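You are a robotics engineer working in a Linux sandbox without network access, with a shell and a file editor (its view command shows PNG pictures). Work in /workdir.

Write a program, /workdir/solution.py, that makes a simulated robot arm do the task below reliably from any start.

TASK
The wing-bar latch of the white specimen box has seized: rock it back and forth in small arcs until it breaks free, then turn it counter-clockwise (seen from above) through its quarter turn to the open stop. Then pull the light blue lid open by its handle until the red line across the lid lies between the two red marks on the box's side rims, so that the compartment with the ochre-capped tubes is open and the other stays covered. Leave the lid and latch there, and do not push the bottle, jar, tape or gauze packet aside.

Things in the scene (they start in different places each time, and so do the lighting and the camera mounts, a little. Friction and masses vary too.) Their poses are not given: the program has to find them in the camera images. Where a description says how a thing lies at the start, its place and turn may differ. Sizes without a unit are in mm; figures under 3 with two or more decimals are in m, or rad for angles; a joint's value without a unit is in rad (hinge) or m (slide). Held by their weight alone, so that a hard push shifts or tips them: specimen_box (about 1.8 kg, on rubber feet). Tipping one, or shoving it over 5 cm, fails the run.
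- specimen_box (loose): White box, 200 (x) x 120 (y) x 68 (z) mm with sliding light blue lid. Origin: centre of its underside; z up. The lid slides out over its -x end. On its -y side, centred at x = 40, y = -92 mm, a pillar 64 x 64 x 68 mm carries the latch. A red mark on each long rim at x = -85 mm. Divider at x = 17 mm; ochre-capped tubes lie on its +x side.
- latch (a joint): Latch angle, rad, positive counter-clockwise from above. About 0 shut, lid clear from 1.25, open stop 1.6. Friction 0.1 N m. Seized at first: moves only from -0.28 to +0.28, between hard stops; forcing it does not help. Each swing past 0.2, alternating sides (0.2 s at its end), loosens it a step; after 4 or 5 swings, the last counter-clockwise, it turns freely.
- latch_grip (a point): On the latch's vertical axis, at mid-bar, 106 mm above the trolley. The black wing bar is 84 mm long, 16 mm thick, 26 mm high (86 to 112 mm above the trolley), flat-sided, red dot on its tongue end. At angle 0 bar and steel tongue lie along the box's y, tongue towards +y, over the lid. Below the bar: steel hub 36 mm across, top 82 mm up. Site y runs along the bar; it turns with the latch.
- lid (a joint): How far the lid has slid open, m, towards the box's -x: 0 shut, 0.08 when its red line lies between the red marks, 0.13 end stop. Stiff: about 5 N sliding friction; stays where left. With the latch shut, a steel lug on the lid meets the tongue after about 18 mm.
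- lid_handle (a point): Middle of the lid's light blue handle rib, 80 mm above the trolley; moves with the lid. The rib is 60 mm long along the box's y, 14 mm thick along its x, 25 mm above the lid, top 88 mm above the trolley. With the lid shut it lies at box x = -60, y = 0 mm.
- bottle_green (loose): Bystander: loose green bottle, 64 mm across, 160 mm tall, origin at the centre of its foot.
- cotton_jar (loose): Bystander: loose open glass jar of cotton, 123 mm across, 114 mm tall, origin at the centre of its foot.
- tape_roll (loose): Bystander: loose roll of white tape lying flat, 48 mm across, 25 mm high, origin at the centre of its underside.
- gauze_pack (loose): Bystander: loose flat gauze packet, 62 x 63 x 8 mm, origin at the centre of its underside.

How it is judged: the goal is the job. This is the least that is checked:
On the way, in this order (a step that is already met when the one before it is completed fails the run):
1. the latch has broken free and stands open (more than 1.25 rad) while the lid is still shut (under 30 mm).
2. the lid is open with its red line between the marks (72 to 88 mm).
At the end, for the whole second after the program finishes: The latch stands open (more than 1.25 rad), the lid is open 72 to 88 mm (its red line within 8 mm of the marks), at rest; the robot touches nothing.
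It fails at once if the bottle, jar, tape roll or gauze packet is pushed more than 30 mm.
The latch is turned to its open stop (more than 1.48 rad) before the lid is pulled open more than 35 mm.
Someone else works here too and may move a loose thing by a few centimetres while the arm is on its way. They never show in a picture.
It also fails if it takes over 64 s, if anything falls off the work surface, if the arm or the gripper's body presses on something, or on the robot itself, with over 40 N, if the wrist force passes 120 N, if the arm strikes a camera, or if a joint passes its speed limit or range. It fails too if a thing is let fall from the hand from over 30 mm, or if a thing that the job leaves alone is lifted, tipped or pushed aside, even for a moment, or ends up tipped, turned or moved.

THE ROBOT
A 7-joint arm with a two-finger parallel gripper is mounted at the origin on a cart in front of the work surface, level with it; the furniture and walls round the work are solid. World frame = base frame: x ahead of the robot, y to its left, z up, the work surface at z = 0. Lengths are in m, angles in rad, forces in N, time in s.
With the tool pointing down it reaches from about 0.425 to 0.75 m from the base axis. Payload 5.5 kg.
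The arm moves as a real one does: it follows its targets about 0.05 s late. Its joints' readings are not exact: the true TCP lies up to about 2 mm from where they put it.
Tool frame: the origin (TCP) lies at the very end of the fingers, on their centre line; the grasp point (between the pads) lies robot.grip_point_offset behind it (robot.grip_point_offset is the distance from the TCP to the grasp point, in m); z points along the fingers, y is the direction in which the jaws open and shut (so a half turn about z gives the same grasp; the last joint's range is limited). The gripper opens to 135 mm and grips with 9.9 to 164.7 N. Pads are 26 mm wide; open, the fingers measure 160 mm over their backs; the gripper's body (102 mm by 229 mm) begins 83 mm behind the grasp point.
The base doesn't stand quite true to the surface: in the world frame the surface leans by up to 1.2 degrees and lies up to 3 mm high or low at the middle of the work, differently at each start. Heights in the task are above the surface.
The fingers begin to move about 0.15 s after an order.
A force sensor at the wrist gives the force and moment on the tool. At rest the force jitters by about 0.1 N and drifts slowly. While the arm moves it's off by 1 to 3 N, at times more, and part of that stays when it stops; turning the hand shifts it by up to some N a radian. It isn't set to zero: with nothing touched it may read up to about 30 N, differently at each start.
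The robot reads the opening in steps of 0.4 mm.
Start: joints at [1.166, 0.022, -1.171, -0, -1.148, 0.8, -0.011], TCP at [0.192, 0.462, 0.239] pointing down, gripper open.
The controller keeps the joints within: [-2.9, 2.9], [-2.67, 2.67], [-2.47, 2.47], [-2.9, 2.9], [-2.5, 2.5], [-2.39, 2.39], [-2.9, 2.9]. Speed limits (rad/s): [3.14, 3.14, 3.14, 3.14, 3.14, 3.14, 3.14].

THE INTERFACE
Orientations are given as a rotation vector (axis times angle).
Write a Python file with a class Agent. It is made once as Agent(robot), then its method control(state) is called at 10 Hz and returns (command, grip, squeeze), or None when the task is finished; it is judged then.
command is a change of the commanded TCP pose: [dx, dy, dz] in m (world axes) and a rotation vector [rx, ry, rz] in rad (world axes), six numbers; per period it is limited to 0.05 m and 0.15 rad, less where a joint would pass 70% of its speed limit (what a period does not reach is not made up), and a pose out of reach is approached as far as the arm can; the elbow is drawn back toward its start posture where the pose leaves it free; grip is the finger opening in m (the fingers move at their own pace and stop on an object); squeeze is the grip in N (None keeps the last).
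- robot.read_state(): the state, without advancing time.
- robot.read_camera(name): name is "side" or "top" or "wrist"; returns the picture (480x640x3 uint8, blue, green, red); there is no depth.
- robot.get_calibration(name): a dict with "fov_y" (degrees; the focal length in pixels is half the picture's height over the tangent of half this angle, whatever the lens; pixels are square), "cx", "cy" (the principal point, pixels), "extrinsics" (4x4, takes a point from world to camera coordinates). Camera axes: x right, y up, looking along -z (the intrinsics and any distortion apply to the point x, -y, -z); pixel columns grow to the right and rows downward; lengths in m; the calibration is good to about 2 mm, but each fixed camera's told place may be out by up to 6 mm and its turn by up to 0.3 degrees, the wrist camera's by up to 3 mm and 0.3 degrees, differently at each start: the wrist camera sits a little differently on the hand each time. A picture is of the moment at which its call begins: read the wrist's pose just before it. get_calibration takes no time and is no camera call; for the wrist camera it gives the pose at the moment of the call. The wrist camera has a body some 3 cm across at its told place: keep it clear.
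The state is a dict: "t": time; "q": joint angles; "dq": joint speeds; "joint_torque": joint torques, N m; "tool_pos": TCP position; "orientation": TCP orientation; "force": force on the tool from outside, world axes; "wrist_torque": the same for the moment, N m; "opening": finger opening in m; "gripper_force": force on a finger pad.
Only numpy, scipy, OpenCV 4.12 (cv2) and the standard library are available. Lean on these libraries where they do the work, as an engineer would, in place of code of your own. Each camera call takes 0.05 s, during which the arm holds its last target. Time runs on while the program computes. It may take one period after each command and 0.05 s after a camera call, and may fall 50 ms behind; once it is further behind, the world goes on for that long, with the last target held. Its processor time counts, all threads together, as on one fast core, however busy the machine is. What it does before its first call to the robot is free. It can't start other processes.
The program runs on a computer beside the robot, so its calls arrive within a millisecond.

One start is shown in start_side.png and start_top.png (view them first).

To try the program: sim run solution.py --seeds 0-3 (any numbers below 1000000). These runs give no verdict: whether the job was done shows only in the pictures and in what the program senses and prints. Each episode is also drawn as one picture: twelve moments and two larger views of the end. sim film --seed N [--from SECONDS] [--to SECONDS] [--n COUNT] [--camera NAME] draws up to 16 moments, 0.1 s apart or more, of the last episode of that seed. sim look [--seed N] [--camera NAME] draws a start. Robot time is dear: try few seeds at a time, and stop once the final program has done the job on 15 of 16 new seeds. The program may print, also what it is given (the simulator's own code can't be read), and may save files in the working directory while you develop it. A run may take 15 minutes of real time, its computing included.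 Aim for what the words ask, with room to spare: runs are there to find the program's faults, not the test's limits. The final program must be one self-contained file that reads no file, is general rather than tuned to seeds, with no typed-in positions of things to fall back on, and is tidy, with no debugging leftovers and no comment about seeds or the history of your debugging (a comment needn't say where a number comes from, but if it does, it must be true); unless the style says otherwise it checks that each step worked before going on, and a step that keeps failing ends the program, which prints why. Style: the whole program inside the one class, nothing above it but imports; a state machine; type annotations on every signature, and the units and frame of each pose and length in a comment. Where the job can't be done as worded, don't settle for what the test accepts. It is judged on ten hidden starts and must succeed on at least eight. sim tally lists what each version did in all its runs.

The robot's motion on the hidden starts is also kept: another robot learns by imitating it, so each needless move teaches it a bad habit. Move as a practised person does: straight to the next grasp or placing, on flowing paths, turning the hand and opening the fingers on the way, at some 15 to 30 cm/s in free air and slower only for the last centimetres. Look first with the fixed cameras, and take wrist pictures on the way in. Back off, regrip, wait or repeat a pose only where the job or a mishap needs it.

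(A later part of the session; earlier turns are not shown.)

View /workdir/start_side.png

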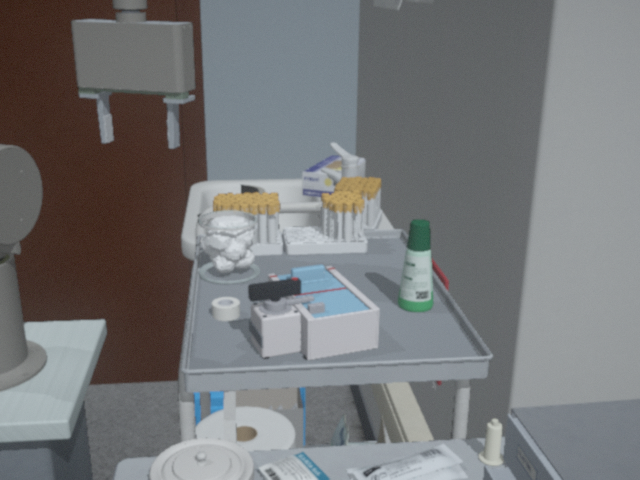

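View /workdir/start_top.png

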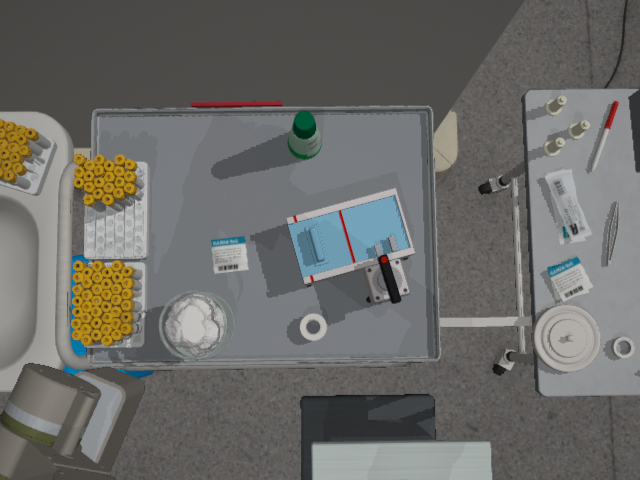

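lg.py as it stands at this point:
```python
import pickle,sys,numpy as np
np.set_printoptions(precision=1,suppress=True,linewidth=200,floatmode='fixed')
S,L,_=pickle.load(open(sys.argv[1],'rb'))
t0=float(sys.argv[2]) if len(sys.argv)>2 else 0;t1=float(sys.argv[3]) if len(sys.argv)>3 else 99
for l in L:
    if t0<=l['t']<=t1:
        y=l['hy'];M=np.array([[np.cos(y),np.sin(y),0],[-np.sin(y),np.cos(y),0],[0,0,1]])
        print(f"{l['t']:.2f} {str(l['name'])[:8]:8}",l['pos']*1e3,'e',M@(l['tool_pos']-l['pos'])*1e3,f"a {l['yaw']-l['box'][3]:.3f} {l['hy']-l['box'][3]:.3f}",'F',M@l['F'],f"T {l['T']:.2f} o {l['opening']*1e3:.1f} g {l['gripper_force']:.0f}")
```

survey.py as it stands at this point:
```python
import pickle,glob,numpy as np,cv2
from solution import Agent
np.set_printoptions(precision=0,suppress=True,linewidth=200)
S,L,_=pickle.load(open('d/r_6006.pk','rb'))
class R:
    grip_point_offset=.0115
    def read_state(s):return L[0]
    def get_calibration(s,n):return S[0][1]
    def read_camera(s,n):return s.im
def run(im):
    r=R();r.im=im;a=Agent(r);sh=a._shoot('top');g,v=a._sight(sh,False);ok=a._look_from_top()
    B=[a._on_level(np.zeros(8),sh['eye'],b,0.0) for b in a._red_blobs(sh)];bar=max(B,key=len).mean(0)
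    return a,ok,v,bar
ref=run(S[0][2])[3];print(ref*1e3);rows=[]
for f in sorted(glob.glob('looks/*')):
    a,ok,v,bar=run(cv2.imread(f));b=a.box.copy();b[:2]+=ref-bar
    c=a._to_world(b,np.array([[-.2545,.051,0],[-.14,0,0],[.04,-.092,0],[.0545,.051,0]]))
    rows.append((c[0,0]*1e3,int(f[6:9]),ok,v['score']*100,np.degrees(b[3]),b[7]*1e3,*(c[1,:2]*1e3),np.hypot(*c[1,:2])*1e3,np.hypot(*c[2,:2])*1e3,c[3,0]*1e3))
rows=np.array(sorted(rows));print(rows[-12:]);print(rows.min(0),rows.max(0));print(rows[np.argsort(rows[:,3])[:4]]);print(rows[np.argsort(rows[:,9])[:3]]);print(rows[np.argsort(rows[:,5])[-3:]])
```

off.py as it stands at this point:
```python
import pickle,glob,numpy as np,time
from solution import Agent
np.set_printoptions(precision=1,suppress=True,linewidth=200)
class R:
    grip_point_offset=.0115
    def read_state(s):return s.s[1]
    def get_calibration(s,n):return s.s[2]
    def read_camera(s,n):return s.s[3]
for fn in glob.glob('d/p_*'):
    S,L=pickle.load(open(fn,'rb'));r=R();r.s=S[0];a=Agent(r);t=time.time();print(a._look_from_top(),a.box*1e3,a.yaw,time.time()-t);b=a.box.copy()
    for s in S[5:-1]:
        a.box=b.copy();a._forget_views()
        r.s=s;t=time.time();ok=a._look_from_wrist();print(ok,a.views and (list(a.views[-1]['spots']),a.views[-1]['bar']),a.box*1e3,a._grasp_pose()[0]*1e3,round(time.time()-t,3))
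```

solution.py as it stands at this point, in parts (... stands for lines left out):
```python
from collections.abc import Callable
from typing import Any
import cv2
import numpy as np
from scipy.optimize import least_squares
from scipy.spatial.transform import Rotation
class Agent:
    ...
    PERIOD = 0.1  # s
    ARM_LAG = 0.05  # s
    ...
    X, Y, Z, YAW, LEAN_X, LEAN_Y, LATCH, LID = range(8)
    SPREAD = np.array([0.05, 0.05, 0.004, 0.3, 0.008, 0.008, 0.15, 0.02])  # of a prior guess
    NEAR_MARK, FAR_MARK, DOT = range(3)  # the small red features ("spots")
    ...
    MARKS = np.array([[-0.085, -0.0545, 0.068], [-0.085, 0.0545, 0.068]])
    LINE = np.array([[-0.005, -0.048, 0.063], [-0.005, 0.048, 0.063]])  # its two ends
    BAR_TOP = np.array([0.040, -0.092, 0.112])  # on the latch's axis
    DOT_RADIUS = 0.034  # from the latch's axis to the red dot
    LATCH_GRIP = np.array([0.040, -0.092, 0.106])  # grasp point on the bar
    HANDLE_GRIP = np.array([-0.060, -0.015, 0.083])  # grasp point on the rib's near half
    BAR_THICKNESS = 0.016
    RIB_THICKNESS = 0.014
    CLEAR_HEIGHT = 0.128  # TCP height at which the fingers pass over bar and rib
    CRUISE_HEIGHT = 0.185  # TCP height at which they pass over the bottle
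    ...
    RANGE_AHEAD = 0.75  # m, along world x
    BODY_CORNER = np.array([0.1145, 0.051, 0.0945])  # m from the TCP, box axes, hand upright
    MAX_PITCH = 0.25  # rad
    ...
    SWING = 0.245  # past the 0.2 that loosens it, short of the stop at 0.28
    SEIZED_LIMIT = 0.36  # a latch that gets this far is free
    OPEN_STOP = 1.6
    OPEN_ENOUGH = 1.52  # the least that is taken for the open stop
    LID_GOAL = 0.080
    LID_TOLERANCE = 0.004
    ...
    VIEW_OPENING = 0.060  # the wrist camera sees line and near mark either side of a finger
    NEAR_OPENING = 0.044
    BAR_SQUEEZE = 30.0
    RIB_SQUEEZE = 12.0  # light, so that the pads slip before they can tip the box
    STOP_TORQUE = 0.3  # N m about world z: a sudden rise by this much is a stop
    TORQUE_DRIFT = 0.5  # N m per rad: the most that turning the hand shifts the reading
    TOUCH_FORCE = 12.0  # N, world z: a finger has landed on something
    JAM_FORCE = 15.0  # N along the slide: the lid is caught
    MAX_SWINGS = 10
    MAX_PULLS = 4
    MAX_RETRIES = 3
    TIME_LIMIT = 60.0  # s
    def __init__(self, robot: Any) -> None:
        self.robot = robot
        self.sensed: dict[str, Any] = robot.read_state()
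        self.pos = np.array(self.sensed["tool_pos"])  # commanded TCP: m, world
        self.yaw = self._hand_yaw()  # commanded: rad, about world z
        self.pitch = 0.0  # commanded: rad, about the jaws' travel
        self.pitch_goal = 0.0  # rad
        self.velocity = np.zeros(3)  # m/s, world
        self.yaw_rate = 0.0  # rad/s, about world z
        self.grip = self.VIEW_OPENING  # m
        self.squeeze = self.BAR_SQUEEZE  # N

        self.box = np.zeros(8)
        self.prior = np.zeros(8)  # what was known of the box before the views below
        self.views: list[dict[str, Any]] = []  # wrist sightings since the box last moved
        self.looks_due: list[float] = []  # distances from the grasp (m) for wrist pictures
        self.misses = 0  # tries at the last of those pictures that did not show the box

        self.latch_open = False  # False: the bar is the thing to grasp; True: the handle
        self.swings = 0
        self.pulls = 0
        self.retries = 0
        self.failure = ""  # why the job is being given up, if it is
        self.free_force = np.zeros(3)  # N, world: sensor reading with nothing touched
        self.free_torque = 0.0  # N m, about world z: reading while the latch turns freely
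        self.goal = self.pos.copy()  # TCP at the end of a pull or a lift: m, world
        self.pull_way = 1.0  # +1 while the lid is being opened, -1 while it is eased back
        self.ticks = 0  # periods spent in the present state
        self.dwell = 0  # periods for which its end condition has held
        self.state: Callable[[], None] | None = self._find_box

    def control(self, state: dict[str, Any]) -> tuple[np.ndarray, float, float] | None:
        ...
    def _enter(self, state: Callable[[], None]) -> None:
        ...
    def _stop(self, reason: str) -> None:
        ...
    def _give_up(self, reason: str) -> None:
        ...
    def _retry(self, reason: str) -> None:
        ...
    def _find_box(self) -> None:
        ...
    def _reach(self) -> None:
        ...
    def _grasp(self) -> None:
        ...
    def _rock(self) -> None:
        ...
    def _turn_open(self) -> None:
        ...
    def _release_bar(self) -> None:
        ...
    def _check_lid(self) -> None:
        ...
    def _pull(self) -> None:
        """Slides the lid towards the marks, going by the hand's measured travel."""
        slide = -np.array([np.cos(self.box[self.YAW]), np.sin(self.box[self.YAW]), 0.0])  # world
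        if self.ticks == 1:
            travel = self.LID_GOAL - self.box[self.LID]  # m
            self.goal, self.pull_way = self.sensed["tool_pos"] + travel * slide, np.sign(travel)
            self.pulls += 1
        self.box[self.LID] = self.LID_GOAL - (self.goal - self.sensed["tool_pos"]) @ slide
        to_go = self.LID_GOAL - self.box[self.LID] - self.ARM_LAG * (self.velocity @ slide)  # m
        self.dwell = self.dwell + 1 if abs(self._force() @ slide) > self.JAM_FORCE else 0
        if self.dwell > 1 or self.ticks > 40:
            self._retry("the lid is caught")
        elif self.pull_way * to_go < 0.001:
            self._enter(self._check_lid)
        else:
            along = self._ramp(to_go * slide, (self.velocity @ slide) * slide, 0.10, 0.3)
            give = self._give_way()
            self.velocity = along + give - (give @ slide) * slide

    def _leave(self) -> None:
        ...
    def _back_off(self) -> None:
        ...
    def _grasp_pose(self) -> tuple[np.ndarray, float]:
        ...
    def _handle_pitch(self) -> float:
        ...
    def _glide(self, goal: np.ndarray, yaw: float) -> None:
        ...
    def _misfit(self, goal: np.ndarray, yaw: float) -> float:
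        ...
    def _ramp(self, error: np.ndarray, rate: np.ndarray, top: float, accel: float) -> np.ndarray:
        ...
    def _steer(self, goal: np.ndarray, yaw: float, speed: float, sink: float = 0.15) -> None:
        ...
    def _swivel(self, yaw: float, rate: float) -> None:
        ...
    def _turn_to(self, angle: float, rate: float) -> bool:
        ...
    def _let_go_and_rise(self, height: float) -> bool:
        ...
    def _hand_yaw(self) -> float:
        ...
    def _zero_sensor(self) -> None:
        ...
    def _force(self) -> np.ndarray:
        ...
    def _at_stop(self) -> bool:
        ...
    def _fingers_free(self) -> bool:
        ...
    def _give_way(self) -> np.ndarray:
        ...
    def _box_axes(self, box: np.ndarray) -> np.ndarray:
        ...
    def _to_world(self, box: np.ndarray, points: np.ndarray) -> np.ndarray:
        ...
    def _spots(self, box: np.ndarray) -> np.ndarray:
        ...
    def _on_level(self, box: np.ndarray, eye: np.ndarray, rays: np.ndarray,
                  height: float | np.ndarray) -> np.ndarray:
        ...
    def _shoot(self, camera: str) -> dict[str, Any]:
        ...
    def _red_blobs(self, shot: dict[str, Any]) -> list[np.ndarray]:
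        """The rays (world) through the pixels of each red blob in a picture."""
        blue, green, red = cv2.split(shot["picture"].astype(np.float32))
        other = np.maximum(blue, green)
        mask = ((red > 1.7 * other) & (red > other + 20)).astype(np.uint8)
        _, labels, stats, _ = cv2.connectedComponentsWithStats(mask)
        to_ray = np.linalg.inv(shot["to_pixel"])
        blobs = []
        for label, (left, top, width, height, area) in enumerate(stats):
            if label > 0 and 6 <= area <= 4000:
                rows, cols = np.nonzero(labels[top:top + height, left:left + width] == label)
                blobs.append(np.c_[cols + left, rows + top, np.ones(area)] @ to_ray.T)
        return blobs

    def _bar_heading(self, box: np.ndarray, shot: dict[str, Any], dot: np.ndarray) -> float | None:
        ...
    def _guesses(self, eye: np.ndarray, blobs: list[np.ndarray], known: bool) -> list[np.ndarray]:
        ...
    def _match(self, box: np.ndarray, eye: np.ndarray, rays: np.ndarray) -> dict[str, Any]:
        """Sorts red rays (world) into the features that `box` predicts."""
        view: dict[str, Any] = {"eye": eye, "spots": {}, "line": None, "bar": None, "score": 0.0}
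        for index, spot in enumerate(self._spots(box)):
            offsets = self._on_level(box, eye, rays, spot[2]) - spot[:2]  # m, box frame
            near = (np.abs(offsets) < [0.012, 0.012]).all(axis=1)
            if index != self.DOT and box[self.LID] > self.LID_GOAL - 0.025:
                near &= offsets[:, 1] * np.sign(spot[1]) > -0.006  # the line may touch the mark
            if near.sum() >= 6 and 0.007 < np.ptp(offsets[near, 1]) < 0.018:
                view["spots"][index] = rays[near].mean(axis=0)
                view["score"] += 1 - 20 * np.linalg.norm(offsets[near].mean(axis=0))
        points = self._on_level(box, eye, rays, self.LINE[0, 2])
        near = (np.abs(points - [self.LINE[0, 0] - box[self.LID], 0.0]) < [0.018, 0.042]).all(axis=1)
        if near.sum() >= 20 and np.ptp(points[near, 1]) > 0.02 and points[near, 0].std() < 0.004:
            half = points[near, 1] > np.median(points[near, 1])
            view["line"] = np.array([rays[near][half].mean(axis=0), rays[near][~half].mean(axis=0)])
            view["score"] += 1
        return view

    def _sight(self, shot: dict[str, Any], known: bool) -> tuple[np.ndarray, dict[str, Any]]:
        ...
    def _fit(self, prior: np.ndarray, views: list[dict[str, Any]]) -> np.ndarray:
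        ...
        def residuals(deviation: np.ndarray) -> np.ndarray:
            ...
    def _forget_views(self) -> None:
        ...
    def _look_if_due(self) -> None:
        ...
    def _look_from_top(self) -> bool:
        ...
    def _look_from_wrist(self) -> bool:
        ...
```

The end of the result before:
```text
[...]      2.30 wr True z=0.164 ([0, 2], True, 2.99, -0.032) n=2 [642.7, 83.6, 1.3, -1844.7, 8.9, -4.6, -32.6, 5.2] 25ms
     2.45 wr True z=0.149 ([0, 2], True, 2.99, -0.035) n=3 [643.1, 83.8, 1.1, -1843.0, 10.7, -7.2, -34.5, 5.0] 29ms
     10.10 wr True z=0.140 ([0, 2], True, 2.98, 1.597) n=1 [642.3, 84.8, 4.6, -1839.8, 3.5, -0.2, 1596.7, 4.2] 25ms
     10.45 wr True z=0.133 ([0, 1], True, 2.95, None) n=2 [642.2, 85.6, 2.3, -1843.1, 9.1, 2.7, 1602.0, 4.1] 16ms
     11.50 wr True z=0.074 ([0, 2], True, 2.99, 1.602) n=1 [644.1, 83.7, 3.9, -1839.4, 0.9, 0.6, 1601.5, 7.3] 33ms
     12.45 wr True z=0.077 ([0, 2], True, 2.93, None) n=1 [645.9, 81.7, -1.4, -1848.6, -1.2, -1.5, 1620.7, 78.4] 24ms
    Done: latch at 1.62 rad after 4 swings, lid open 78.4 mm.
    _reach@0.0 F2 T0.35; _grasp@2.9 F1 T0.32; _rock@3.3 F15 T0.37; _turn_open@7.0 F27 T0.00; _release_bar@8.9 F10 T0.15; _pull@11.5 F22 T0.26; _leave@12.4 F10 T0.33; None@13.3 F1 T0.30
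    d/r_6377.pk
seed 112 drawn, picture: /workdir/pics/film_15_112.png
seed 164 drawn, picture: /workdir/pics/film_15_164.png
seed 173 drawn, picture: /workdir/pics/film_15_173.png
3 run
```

```bash
cd /workdir; python3 lg.py d/r_5567.pk 10.5; python3 lg.py d/r_6017.pk 10.9 12.6;python3 lg.py d/r_6377.pk 11.4 12.9; python3 -c "
import pickle,cv2,numpy as np
I=[pickle.load(open(f,'rb'))[0] for f in ('d/r_5567.pk','d/r_6017.pk','d/r_6377.pk')]
cv2.imwrite('m.png',np.vstack([np.hstack([S[k][2] for S in I]) for k in (-2,-1)]))"
```

View /workdir/m.png

View /workdir/pics/film_15_112.png

```text
10.50 _grasp   [587.6 189.3  72.1] e [0.7 1.1 6.1] a 0.000 -0.004 F [0.0 0.0 0.0] T 0.45 o 44.1 g 0
10.60 _grasp   [587.6 189.3  72.1] e [0.5 0.6 3.8] a 0.000 -0.003 F [0.0 0.0 0.0] T 0.43 o 44.1 g 0
10.70 _grasp   [587.6 189.3  72.1] e [0.1 0.2 2.5] a 0.000 -0.001 F [0.0 0.0 0.0] T 0.45 o 39.6 g 0
10.80 _grasp   [587.6 189.3  72.1] e [-0.1 -0.1  1.6] a 0.000 -0.000 F [ 0.4 -0.4 -0.0] T 0.43 o 22.2 g 0
10.90 _pull    [587.6 189.3  72.1] e [ 0.1 -0.1  1.3] a -0.007 -0.007 F [ 3.3 -0.8  6.2] T 0.51 o 13.9 g 12
11.05 _pull    [590.5 192.2  72.1] e [ 3.5 -0.2 -0.6] a -0.007 -0.006 F [ 7.0 -2.4 19.1] T 0.40 o 13.9 g 12
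11.15 _pull    [596.4 198.3  72.9] e [ 4.6  0.1 -2.2] a -0.007 -0.005 F [ 6.3 -3.5 16.1] T 0.40 o 13.9 g 12
11.25 _pull    [603.3 205.5  73.5] e [ 5.4  0.2 -2.6] a -0.007 -0.005 F [ 6.5  1.4 11.8] T 0.41 o 13.9 g 12
11.35 _pull    [610.4 212.5  73.7] e [ 5.7  0.2 -2.8] a -0.007 -0.006 F [ 6.8 -0.9 11.6] T 0.40 o 13.9 g 12
11.45 _pull    [617.4 219.6  73.9] e [ 5.8  0.3 -3.0] a -0.007 -0.006 F [ 6.5  0.2 10.1] T 0.40 o 13.9 g 12
11.55 _pull    [624.5 226.7  74.0] e [ 5.9  0.3 -3.1] a -0.007 -0.006 F [6.8 0.0 9.4] T 0.40 o 13.9 g 12
11.65 _pull    [631.6 233.8  74.0] e [ 5.9  0.4 -3.1] a -0.007 -0.006 F [6.6 0.1 9.4] T 0.41 o 13.9 g 12
11.75 _pull    [636.7 238.9  74.0] e [ 4.3  0.4 -3.1] a -0.007 -0.006 F [6.0 1.4 9.4] T 0.42 o 13.9 g 12
11.85 _leave   [639.7 241.8  74.1] e [ 2.6  0.4 -3.1] a -0.006 -0.004 F [5.8 1.0 9.5] T 0.43 o 13.9 g 12
12.00 _leave   [639.7 241.8  74.1] e [ 0.4  0.4 -3.1] a -0.006 -0.004 F [5.3 0.5 8.8] T 0.43 o 13.9 g 12
12.10 _leave   [639.7 241.8  74.1] e [ 0.3  0.4 -3.1] a -0.006 -0.004 F [0.2 0.7 0.4] T 0.43 o 18.5 g 0
12.20 _leave   [639.7 241.8  74.1] e [-0.2  0.5 -2.7] a -0.006 -0.005 F [-0.8  0.4  0.3] T 0.46 o 35.8 g 0
12.30 _leave   [639.7 241.8  82.5] e [-0.3  0.6 -6.4] a -0.006 -0.006 F [ 0.7  0.1 -0.6] T 0.43 o 43.0 g 0
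12.40 _leave   [639.7 241.8  97.5] e [ -1.8   1.0 -10.2] a -0.006 -0.009 F [-1.0 -0.2 -0.6] T 0.46 o 43.7 g 0
12.50 _leave   [639.7 241.8 112.5] e [ -0.9   0.1 -11.1] a -0.006 -0.007 F [ 0.6 -0.7 -1.4] T 0.43 o 44.1 g 0
12.60 _leave   [639.7 241.8 123.6] e [-0.9 -0.1 -7.5] a -0.006 -0.007 F [0.2 0.5 0.8] T 0.43 o 44.1 g 0
12.70 None     [639.7 241.8 128.4] e [-1.2 -0.1 -2.7] a -0.006 -0.006 F [0.8 0.2 0.9] T 0.43 o 44.1 g 0
10.90 _grasp   [617.3 166.6  73.7] e [-0.8 -0.4  4.0] a 0.000 0.000 F [0.0 0.0 0.0] T -0.19 o 44.1 g 0
11.00 _grasp   [617.3 166.6  73.7] e [-0.6 -0.3  2.6] a 0.000 -0.000 F [0.0 0.0 0.0] T -0.19 o 39.6 g 0
11.10 _grasp   [617.3 166.6  73.7] e [-0.5 -0.2  1.7] a 0.000 -0.000 F [-0.2  0.0  0.3] T -0.19 o 22.2 g 0
11.20 _pull    [617.3 166.6  73.7] e [-0.0 -0.1  1.4] a -0.009 -0.009 F [ 1.1 -3.8  7.5] T -0.03 o 13.9 g 12
11.35 _pull    [619.3 170.3  73.7] e [ 3.1 -0.3 -0.1] a -0.009 -0.009 F [ 5.8 -1.6 21.5] T -0.08 o 13.9 g 12
11.45 _pull    [623.3 177.6  74.7] e [ 4.8  0.0 -2.0] a -0.009 -0.009 F [ 5.9 -4.1 18.5] T -0.09 o 13.9 g 12
11.55 _pull    [628.0 186.5  75.5] e [ 5.3  0.2 -2.7] a -0.009 -0.009 F [ 6.4  0.1 10.5] T -0.08 o 13.9 g 12
11.65 _pull    [632.9 195.2  75.6] e [ 5.5  0.2 -2.9] a -0.009 -0.009 F [ 6.7 -0.3 10.0] T -0.08 o 13.9 g 12
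11.75 _pull    [637.8 203.9  75.7] e [ 5.7  0.1 -3.0] a -0.009 -0.009 F [ 6.6 -0.8  9.6] T -0.08 o 13.9 g 12
11.85 _pull    [642.7 212.6  75.7] e [ 5.7  0.1 -3.1] a -0.009 -0.009 F [ 5.8 -0.3  8.8] T -0.06 o 13.9 g 12
11.95 _pull    [647.5 221.4  75.7] e [ 5.7  0.1 -3.1] a -0.009 -0.009 F [ 6.2 -0.9  8.4] T -0.09 o 13.9 g 12
12.05 _pull    [651.0 227.5  75.7] e [ 4.1  0.1 -3.2] a -0.009 -0.009 F [5.0 0.3 8.1] T -0.08 o 13.9 g 12
12.15 _leave   [652.9 231.0  75.7] e [ 2.4  0.1 -3.2] a 0.001 0.001 F [4.9 0.1 8.7] T -0.07 o 13.9 g 12
12.30 _leave   [652.9 231.0  75.7] e [ 0.4  0.1 -3.2] a 0.001 0.002 F [ 4.4 -0.7  8.1] T -0.07 o 13.9 g 12
12.40 _leave   [652.9 231.0  75.7] e [ 0.3  0.1 -3.2] a 0.001 0.001 F [-0.4  0.3 -0.1] T -0.18 o 18.5 g 0
12.50 _leave   [652.9 231.0  75.7] e [-0.2  0.5 -2.4] a 0.001 0.001 F [-0.8  0.7 -0.2] T -0.16 o 35.8 g 0
12.60 _leave   [652.9 231.0  84.1] e [-0.2  0.5 -6.0] a 0.001 0.000 F [-0.4  0.7 -0.7] T -0.17 o 43.0 g 0
11.40 _grasp   [645.2 150.6  74.4] e [-0.0  0.1  1.6] a 0.000 0.000 F [-0.4  0.2 -0.1] T -0.31 o 22.2 g 0
11.50 _pull    [645.2 150.6  74.4] e [-0.0  0.0  1.4] a -0.004 -0.003 F [4.0 2.0 5.4] T -0.25 o 13.9 g 12
11.65 _pull    [646.3 154.6  74.4] e [ 2.4 -0.2  0.2] a -0.004 -0.004 F [ 5.4  1.0 20.1] T -0.20 o 13.9 g 12
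11.75 _pull    [648.6 162.7  75.3] e [ 4.3 -0.0 -1.9] a -0.004 -0.004 F [ 6.3 -4.8 20.1] T -0.24 o 13.9 g 12
11.85 _pull    [651.1 172.4  76.2] e [ 4.8  0.2 -2.6] a -0.004 -0.004 F [ 5.7 -1.4 12.6] T -0.24 o 13.9 g 12
11.95 _pull    [653.8 182.0  76.5] e [ 4.6  0.2 -2.9] a -0.004 -0.004 F [ 6.3 -0.6 10.1] T -0.23 o 13.9 g 12
12.05 _pull    [656.5 191.7  76.5] e [ 4.6  0.3 -2.9] a -0.004 -0.004 F [ 6.2  0.2 10.5] T -0.24 o 13.9 g 12
12.15 _pull    [659.1 201.3  76.7] e [ 4.6  0.3 -3.0] a -0.004 -0.004 F [ 6.2 -0.0  9.8] T -0.24 o 13.9 g 12
12.25 _pull    [661.7 210.4  76.7] e [ 4.3  0.3 -3.1] a -0.004 -0.004 F [ 6.3 -0.6  9.5] T -0.22 o 13.9 g 12
12.35 _pull    [663.5 216.6  76.8] e [ 2.7  0.3 -3.1] a -0.004 -0.004 F [5.6 0.7 9.7] T -0.26 o 13.9 g 12
12.45 _leave   [664.4 219.9  76.8] e [ 1.1  0.3 -3.1] a 0.005 0.006 F [5.2 0.3 8.8] T -0.27 o 13.9 g 12
12.60 _leave   [664.4 219.9  76.8] e [-0.5  0.3 -3.1] a 0.005 0.006 F [4.6 0.0 8.7] T -0.28 o 13.9 g 12
12.70 _leave   [664.4 219.9  76.8] e [-0.7  0.3 -3.3] a 0.005 0.006 F [-0.9  1.2  0.8] T -0.30 o 18.5 g 0
12.80 _leave   [664.4 219.9  76.8] e [-0.5 -0.3 -3.2] a 0.005 0.006 F [-0.2 -0.3  0.0] T -0.31 o 35.8 g 0
12.90 _leave   [664.4 219.9  85.2] e [-0.5 -0.3 -6.6] a 0.005 0.006 F [-0.6  0.1 -0.3] T -0.30 o 43.0 g 0
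```

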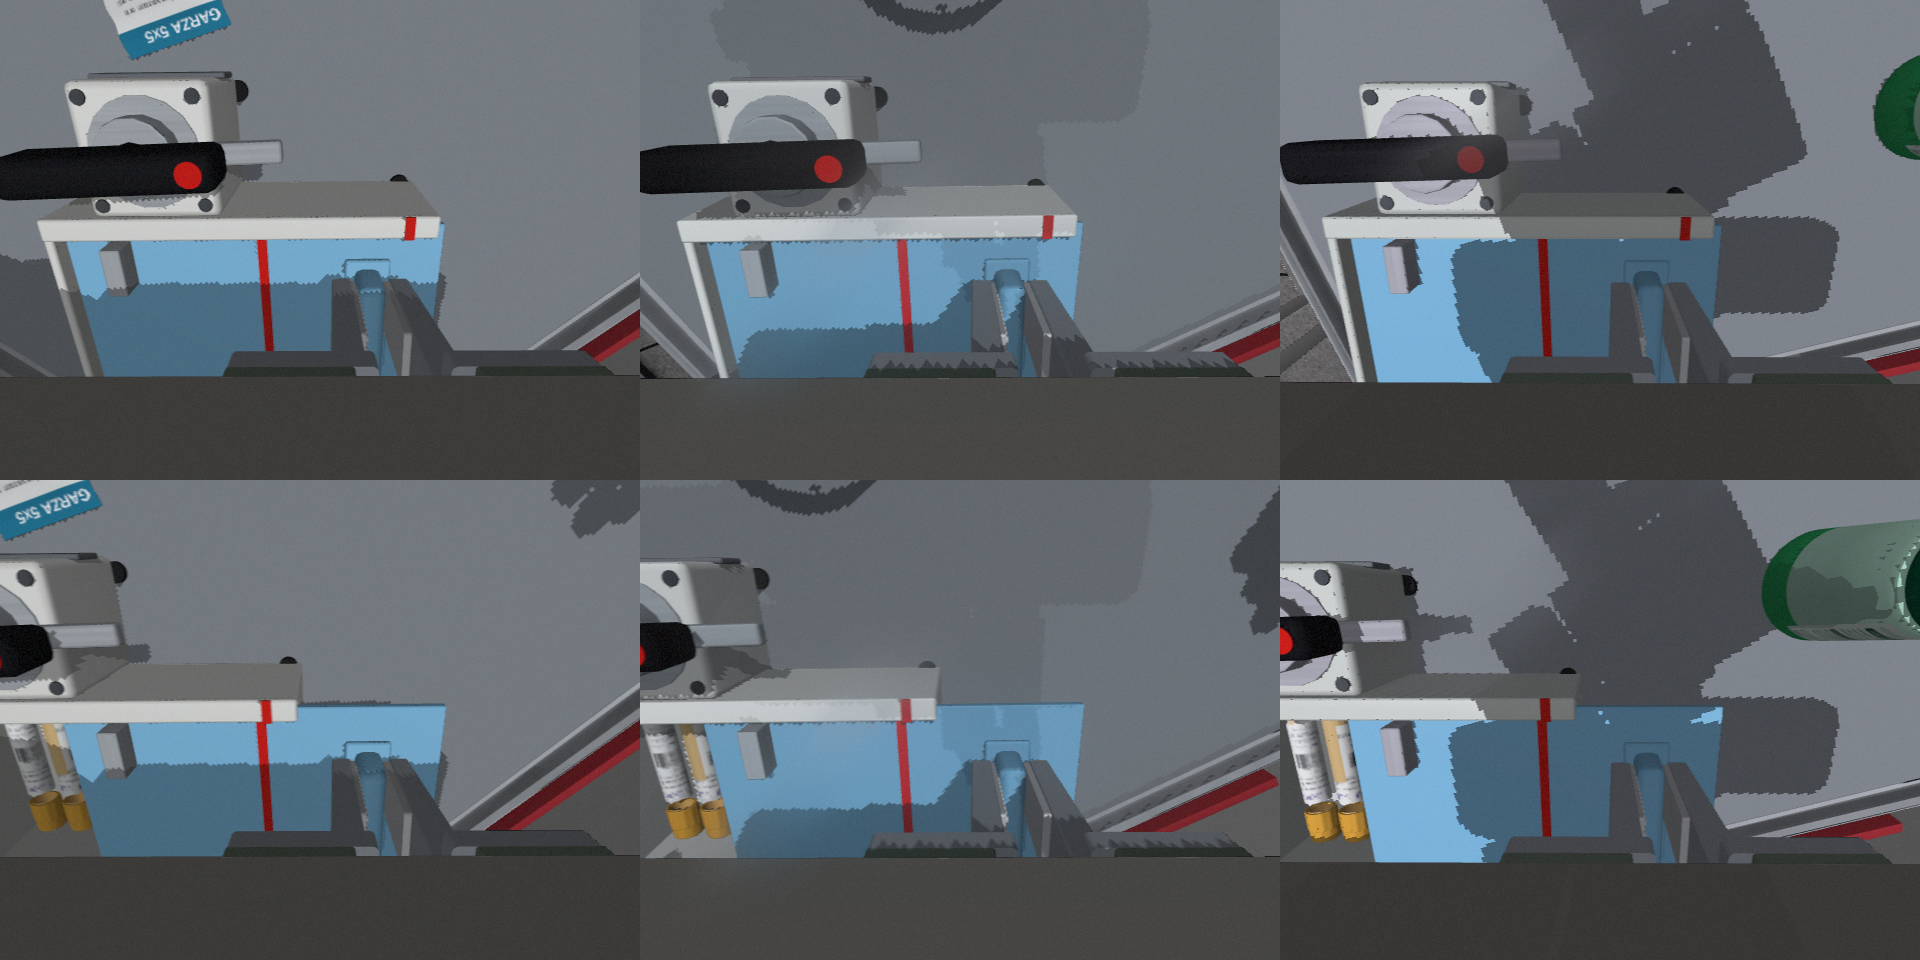

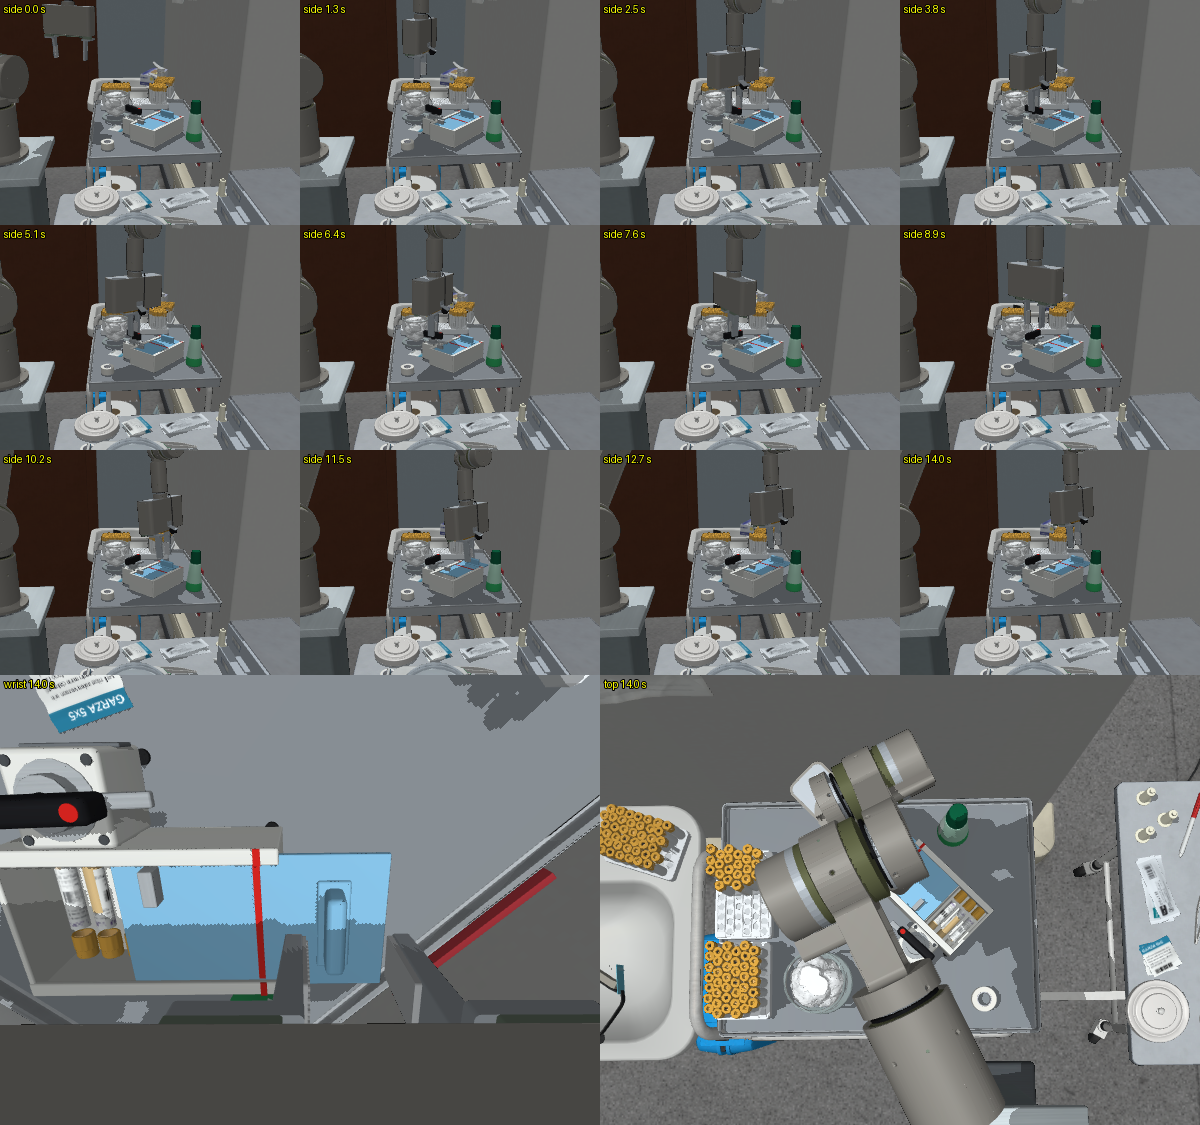

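```bash
cd /workdir; python3 - <<'E'
s=open('/workdir/solution.py').read()
def rep(a,b):
    global s
    assert s.count(a)==1,(s.count(a),a)
    s=s.replace(a,b)
rep("""        elif self.pull_way * to_go < 0.001:
            self._enter(self._check_lid)
        else:
            along = self._ramp(to_go * slide, (self.velocity @ slide) * slide, 0.10, 0.3)
            give = self._give_way()
            self.velocity = along + give - (give @ slide) * slide
""","""        elif self.pull_way * to_go > 0.0015:
            along = self._ramp(to_go * slide, (self.velocity @ slide) * slide, 0.10, 0.3)
            give = self._give_way()
            self.velocity = along + give - (give @ slide) * slide
        elif self.velocity.any():
            self.velocity = np.zeros(3)  # the arm comes to rest before the lid is checked
        else:
            self._enter(self._check_lid)
""")
rep("""        mask = ((red > 1.7 * other) & (red > other + 20)).astype(np.uint8)
        _, labels, stats, _ = cv2.connectedComponentsWithStats(mask)
""","""        ochre = green - blue > 0.4 * (red - green)
        mask = (red > 1.35 * other) & (red > other + 20) & ~ochre
        _, labels, stats, _ = cv2.connectedComponentsWithStats(mask.astype(np.uint8))
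""")
rep("""            if label > 0 and 6 <= area <= 4000:
""","""            whole = left > 0 and top > 0 and left + width < mask.shape[1]
            if label > 0 and whole and 6 <= area <= 4000:
""")
rep("each red blob in a picture.","each red blob inside a picture.")
rep("""            if near.sum() >= 6 and 0.007 < np.ptp(offsets[near, 1]) < 0.018:
""","""            size = np.ptp(offsets[near], axis=0) if near.sum() >= 6 else np.zeros(2)  # m
            if 0.007 < size[1] < 0.018 and (index != self.DOT or size[0] > 0.007):  # not hidden
""")
open('/workdir/solution.py','w').write(s)
E
python3 survey.py | tail -12; python3 off.py | cut -c1-150
cat > inj.py <<'E'

_gc=Rec.get_calibration
def gc(s,n):
    c=dict(_gc(s,n))
    if s.r.read_state()['tool_pos'][2]>ZT and not getattr(s,'done',0):
        T=np.eye(4);T[:3,3]=D;c['extrinsics']=c['extrinsics']@T
    else: s.done=1
    s.c=c;return c
Rec.get_calibration=gc
E
(cat solution.py wrap.py inj.py; echo "ZT=0.156;D=[0.035,-0.02,0]") > dev1.py
(cat solution.py wrap.py inj.py; echo "ZT=0.156;D=[-0.025,0.035,0]") | sed 's/        self.swings = 0/        self.swings = 1/' > dev2.py
sim run dev1.py --seeds 3; sim run dev2.py --seeds 4
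```

```text
 [ 780.  112.    1.  393. -134.    4.  664.  230.  703.  500.  567.]]
[ 511.  100.    1.  385. -134.   -0.  493.  197.  542.  432.  544.] [780. 179.   1. 398. -63.   9. 686. 348. 749. 585. 708.]
[[ 590.  159.    1.  385.  -80.    3.  559.  239.  608.  501.  642.]
 [ 746.  162.    1.  386. -115.    7.  652.  270.  706.  514.  618.]
 [ 558.  121.    1.  386.  -72.    5.  546.  277.  612.  521.  655.]
 [ 597.  177.    1.  386.  -84.    2.  558.  325.  646.  505.  630.]]
[[ 682.  122.    1.  396. -116.    4.  586.  202.  620.  432.  546.]
 [ 622.  175.    1.  394. -102.    3.  548.  266.  610.  435.  558.]
 [ 612.  119.    1.  391.  -97.    1.  548.  233.  596.  441.  576.]]
[[680. 143.   1. 395. -92.   8. 625. 341. 712. 553. 670.]
 [598. 101.   1. 395. -86.   9. 554. 265. 614. 480. 617.]
 [669. 131.   1. 391. -93.   9. 612. 341. 701. 538. 653.]]
True [  600.8   226.      0.  -2090.9     0.      0.      0.      6.8] -0.3937733325099113 0.021544218063354492
True ([2], -1.9992998998665041) [  602.5   226.7     0.  -2080.7     0.      0.     81.2     9. ] [502.6 236.7  94.5] 0.022
False [] [  600.8   226.      0.  -2090.9     0.      0.      0.      6.8] [501.1 237.   94.5] 0.005
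False [] [  600.8   226.      0.  -2090.9     0.      0.      0.      6.8] [501.1 237.   94.5] 0.005
True ([0, 2], -1.9988023823818777) [  597.5   226.      4.9 -2082.6     4.5    -3.1    81.9     7.7] [497.4 235.7  99.1] 0.022
True ([0, 2], -1.9986606174395103) [  597.3   226.1     5.  -2082.2     4.7    -3.4    81.6     7.7] [497.2 235.8  99.2] 0.02
True ([0, 2], -1.998210453220389) [  597.1   226.      5.5 -2085.8     4.9    -3.6    85.7     7.9] [496.9 236.   99.7] 0.02
True ([0, 2], -1.998403785842469) [  597.7   226.4     5.  -2081.9     5.     -5.1    81.8     7.4] [497.4 236.   99.1] 0.022
True ([0, 2], -2.00014452870131) [  597.    226.3     5.5 -2085.8     4.6    -2.3    84.      7.6] [497.  236.4  99.8] 0.02
True ([0, 2], -1.9991787943196018) [  597.    226.4     5.5 -2084.6     4.5    -2.2    83.8     7.7] [497.  236.3  99.8] 0.023
True ([0, 2], -1.998835871613619) [  597.4   226.4     5.4 -2083.9     4.6    -4.     83.5     7.6] [497.2 236.2  99.5] 0.021
True ([0, 1, 2], -1.9992357286431168) [  598.3   226.9     3.5 -2076.4     9.5    -2.7    72.9     7.3] [498.1 235.4  97.8] 0.022
True ([0, 1, 2], -1.998705106678463) [  597.9   226.1     4.9 -2076.5     3.     -1.8    74.5     7.3] [497.8 235.3  99.2] 0.022
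True ([0, 1, 2], -1.9965031233169845) [  597.9   226.      4.6 -2077.      3.1    -0.8    76.6     7.2] [497.9 235.3  99. ] 0.022
True ([0, 1, 2], -1.9937049459944678) [  597.8   226.1     5.1 -2077.7     2.7    -0.8    80.6     7.6] [497.8 235.5  99.6] 0.023
True ([0, 1, 2], -1.9961876445776707) [  598.    226.2     5.  -2076.9     2.3    -2.     77.6     7.4] [497.9 235.6  99.3] 0.023
True [  567.4   171.6     0.  -1661.1     0.      0.      0.      3.4] -0.3937643962539994 0.015413761138916016
True ([0, 1, 2], None) [  564.6   173.8    -1.5 -1658.6    11.5    -7.6   -47.4     3.5] [468.6 140.8  91.9] 0.02
True ([2], -1.6823370993280158) [  562.3   172.3     0.  -1651.5     0.      0.    -30.8     3.9] [467.4 139.9  94.5] 0.021
True ([0, 2], -1.6801584712072315) [  562.5   170.7     3.  -1668.6     4.5    -2.    -12.8     4.9] [466.8 139.4  97.1] 0.023
True ([0, 2], -1.6772232831609182) [  562.5   170.7     3.1 -1663.8     5.3    -2.9   -14.7     4.6] [466.9 138.9  97.2] 0.024
True ([0, 2], -1.6783047084483322) [  562.3   170.6     3.4 -1665.7     5.2    -2.4   -13.9     4.8] [466.7 138.9  97.5] 0.025
True ([0, 2], -1.6785096054007602) [  562.4   170.5     3.1 -1666.1     5.6    -3.2   -13.6     4.9] [466.6 138.9  97.1] 0.027
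True ([0, 2], -1.6780391728835102) [  562.4   170.8     2.7 -1663.6     6.2    -4.3   -15.5     4.5] [466.6 138.8  96.6] 0.023
True ([0, 2], -1.6793024809266603) [  561.6   170.      3.4 -1670.3     5.     -1.9   -10.1     5. ] [465.9 138.8  97.6] 0.024
True ([0, 2], -1.678648999280544) [  561.9   170.3     3.3 -1667.7     6.     -3.2   -12.      4.7] [466.1 138.8  97.3] 0.022
True ([0, 2], -1.6776794253703826) [  561.9   170.3     3.5 -1668.6     3.8    -0.8   -10.1     4.9] [466.4 139.1  97.8] 0.025
True ([0, 2], -1.6764744965131744) [  563.6   171.3     2.3 -1663.5     3.     -2.5   -13.6     4.8] [468.  139.7  96.5] 0.023
True ([0, 1, 2], -1.691444935796492) [  564.4   172.1     0.4 -1654.1     2.1    -4.6   -39.1     3.5] [468.9 139.7  94.4] 0.023
True ([0, 1, 2], -1.7027730210653338) [  564.5   172.     -0.3 -1654.6     1.6    -5.5   -49.5     3.5] [468.9 139.6  93.6] 0.024
True ([0, 1, 2], -1.6782393553261936) [  564.2   171.7     0.9 -1656.1     1.8    -5.1   -23.7     3.8] [468.6 139.5  94.9] 0.024
True ([0, 1, 2], -1.67880091513301) [  564.1   171.8     0.6 -1654.3     2.1    -4.    -26.5     3.7] [468.7 139.4  94.7] 0.024
seed 3: ran (14.25 s)
  peaks (forces smoothed over 0.04 s; joint_speed as a share of its limit): {'wrist_N': 22.16, 'joint_speed': 0.5}
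  printed:
     0.00 top True z=0.238 ([0, 1, 2], True, 3.93, None) n=0 [482.5, 217.5, 0.0, -1721.2, 0.0, 0.0, 0.0, 7.4] 28ms
     1.25 wr True z=0.189 ([0], True, 2.0, None) n=1 [480.7, 222.4, -0.0, -1738.7, -0.0, -0.0, -0.0, 8.7] 20ms
     1.50 wr False z=0.163 ([], True, 1.0, None) n=1 [480.7, 222.4, -0.0, -1738.7, -0.0, -0.0, -0.0, 8.7] 10ms
     1.65 wr True z=0.148 ([2], True, 2.0, -0.055) n=1 [513.7, 204.3, -0.0, -1712.1, -0.0, -0.0, -54.4, 7.6] 25ms
     2.00 wr True z=0.140 ([0, 2], True, 2.94, -0.035) n=2 [516.1, 203.0, -0.6, -1730.7, 7.8, -4.8, -35.9, 8.6] 32ms
     9.65 wr True z=0.140 ([0, 1, 2], True, 3.96, 1.591) n=1 [516.2, 204.4, 1.1, -1707.6, 5.9, -5.8, 1596.0, 2.7] 26ms
     10.00 wr True z=0.129 ([0, 1, 2], True, 3.97, 1.594) n=2 [516.5, 204.5, 0.8, -1709.8, 7.7, -7.2, 1597.6, 2.7] 31ms
     11.05 wr True z=0.073 ([0, 2], True, 2.99, 1.608) n=1 [515.7, 203.4, 1.2, -1719.8, 0.2, 0.2, 1607.9, 3.9] 27ms
     12.10 wr True z=0.076 ([0], True, 1.99, None) n=1 [516.1, 203.7, 1.2, -1717.7, -0.0, 0.0, 1607.9, 78.4] 15ms
    Done: latch at 1.61 rad after 4 swings, lid open 78.4 mm.
    _reach@0.0 F3 T0.13; _grasp@2.5 F0 T0.09; _rock@2.9 F21 T0.53; _turn_open@6.5 F16 T0.00; _release_bar@8.4 F8 T0.01; _pull@11.1 F22 T0.03; _leave@12.1 F12 T0.10; None@12.9 F1 T0.09
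    d/r_4825.pk
seed 3 drawn, picture: /workdir/pics/film_16_3.png
1 run
seed 4: ran (16.25 s)
  peaks (forces smoothed over 0.04 s; joint_speed as a share of its limit): {'wrist_N': 23.84, 'joint_speed': 0.54}
  printed:
     0.00 top True z=0.238 ([0, 1, 2], True, 3.97, None) n=0 [606.3, 110.3, 0.0, -1502.4, 0.0, 0.0, 0.0, 2.7] 21ms
     1.95 wr True z=0.189 ([0], True, 2.0, None) n=1 [612.8, 111.1, 0.0, -1490.1, -0.0, 0.0, 0.0, 2.9] 14ms
     2.30 wr True z=0.158 ([0, 2], True, 2.98, 0.033) n=2 [611.7, 110.7, 0.7, -1495.5, 2.1, -0.3, 32.8, 3.3] 27ms
     2.45 wr True z=0.143 ([0, 2], False, 2.0, 0.032) n=1 [586.2, 145.4, 1.3, -1495.5, 0.7, 0.1, 31.7, 3.3] 18ms
     2.90 wr True z=0.140 ([0, 2], True, 2.99, 0.031) n=2 [586.4, 145.5, 1.3, -1494.3, 0.3, -0.4, 31.0, 3.0] 28ms
     11.65 wr True z=0.140 ([0, 1, 2], True, 3.91, None) n=1 [586.1, 147.9, -3.7, -1477.3, 8.3, 14.0, 1643.9, 2.1] 20ms
     12.00 wr True z=0.124 ([0, 1, 2], True, 3.94, 1.598) n=2 [585.6, 146.0, 0.5, -1484.7, 5.9, 13.1, 1600.2, 3.1] 28ms
     13.05 wr True z=0.073 ([0, 2], True, 2.99, 1.598) n=1 [587.2, 145.5, 2.7, -1483.9, 1.0, 0.5, 1598.4, 4.1] 24ms
     14.10 wr True z=0.076 ([0], True, 1.99, None) n=1 [587.2, 145.7, 2.7, -1489.9, -0.0, -0.0, 1598.4, 78.4] 12ms
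    Done: latch at 1.60 rad after 6 swings, lid open 78.4 mm.
    _reach@0.0 F2 T0.12; _grasp@3.2 F0 T0.09; _rock@3.6 F18 T0.39; _turn_open@6.3 F9 T0.10; _release_bar@10.4 F8 T0.21; _pull@13.1 F24 T0.07; _leave@14.1 F9 T0.09; None@14.9 F0 T0.07
    d/r_6063.pk
seed 4 drawn, picture: /workdir/pics/film_17_4.png
1 run
```

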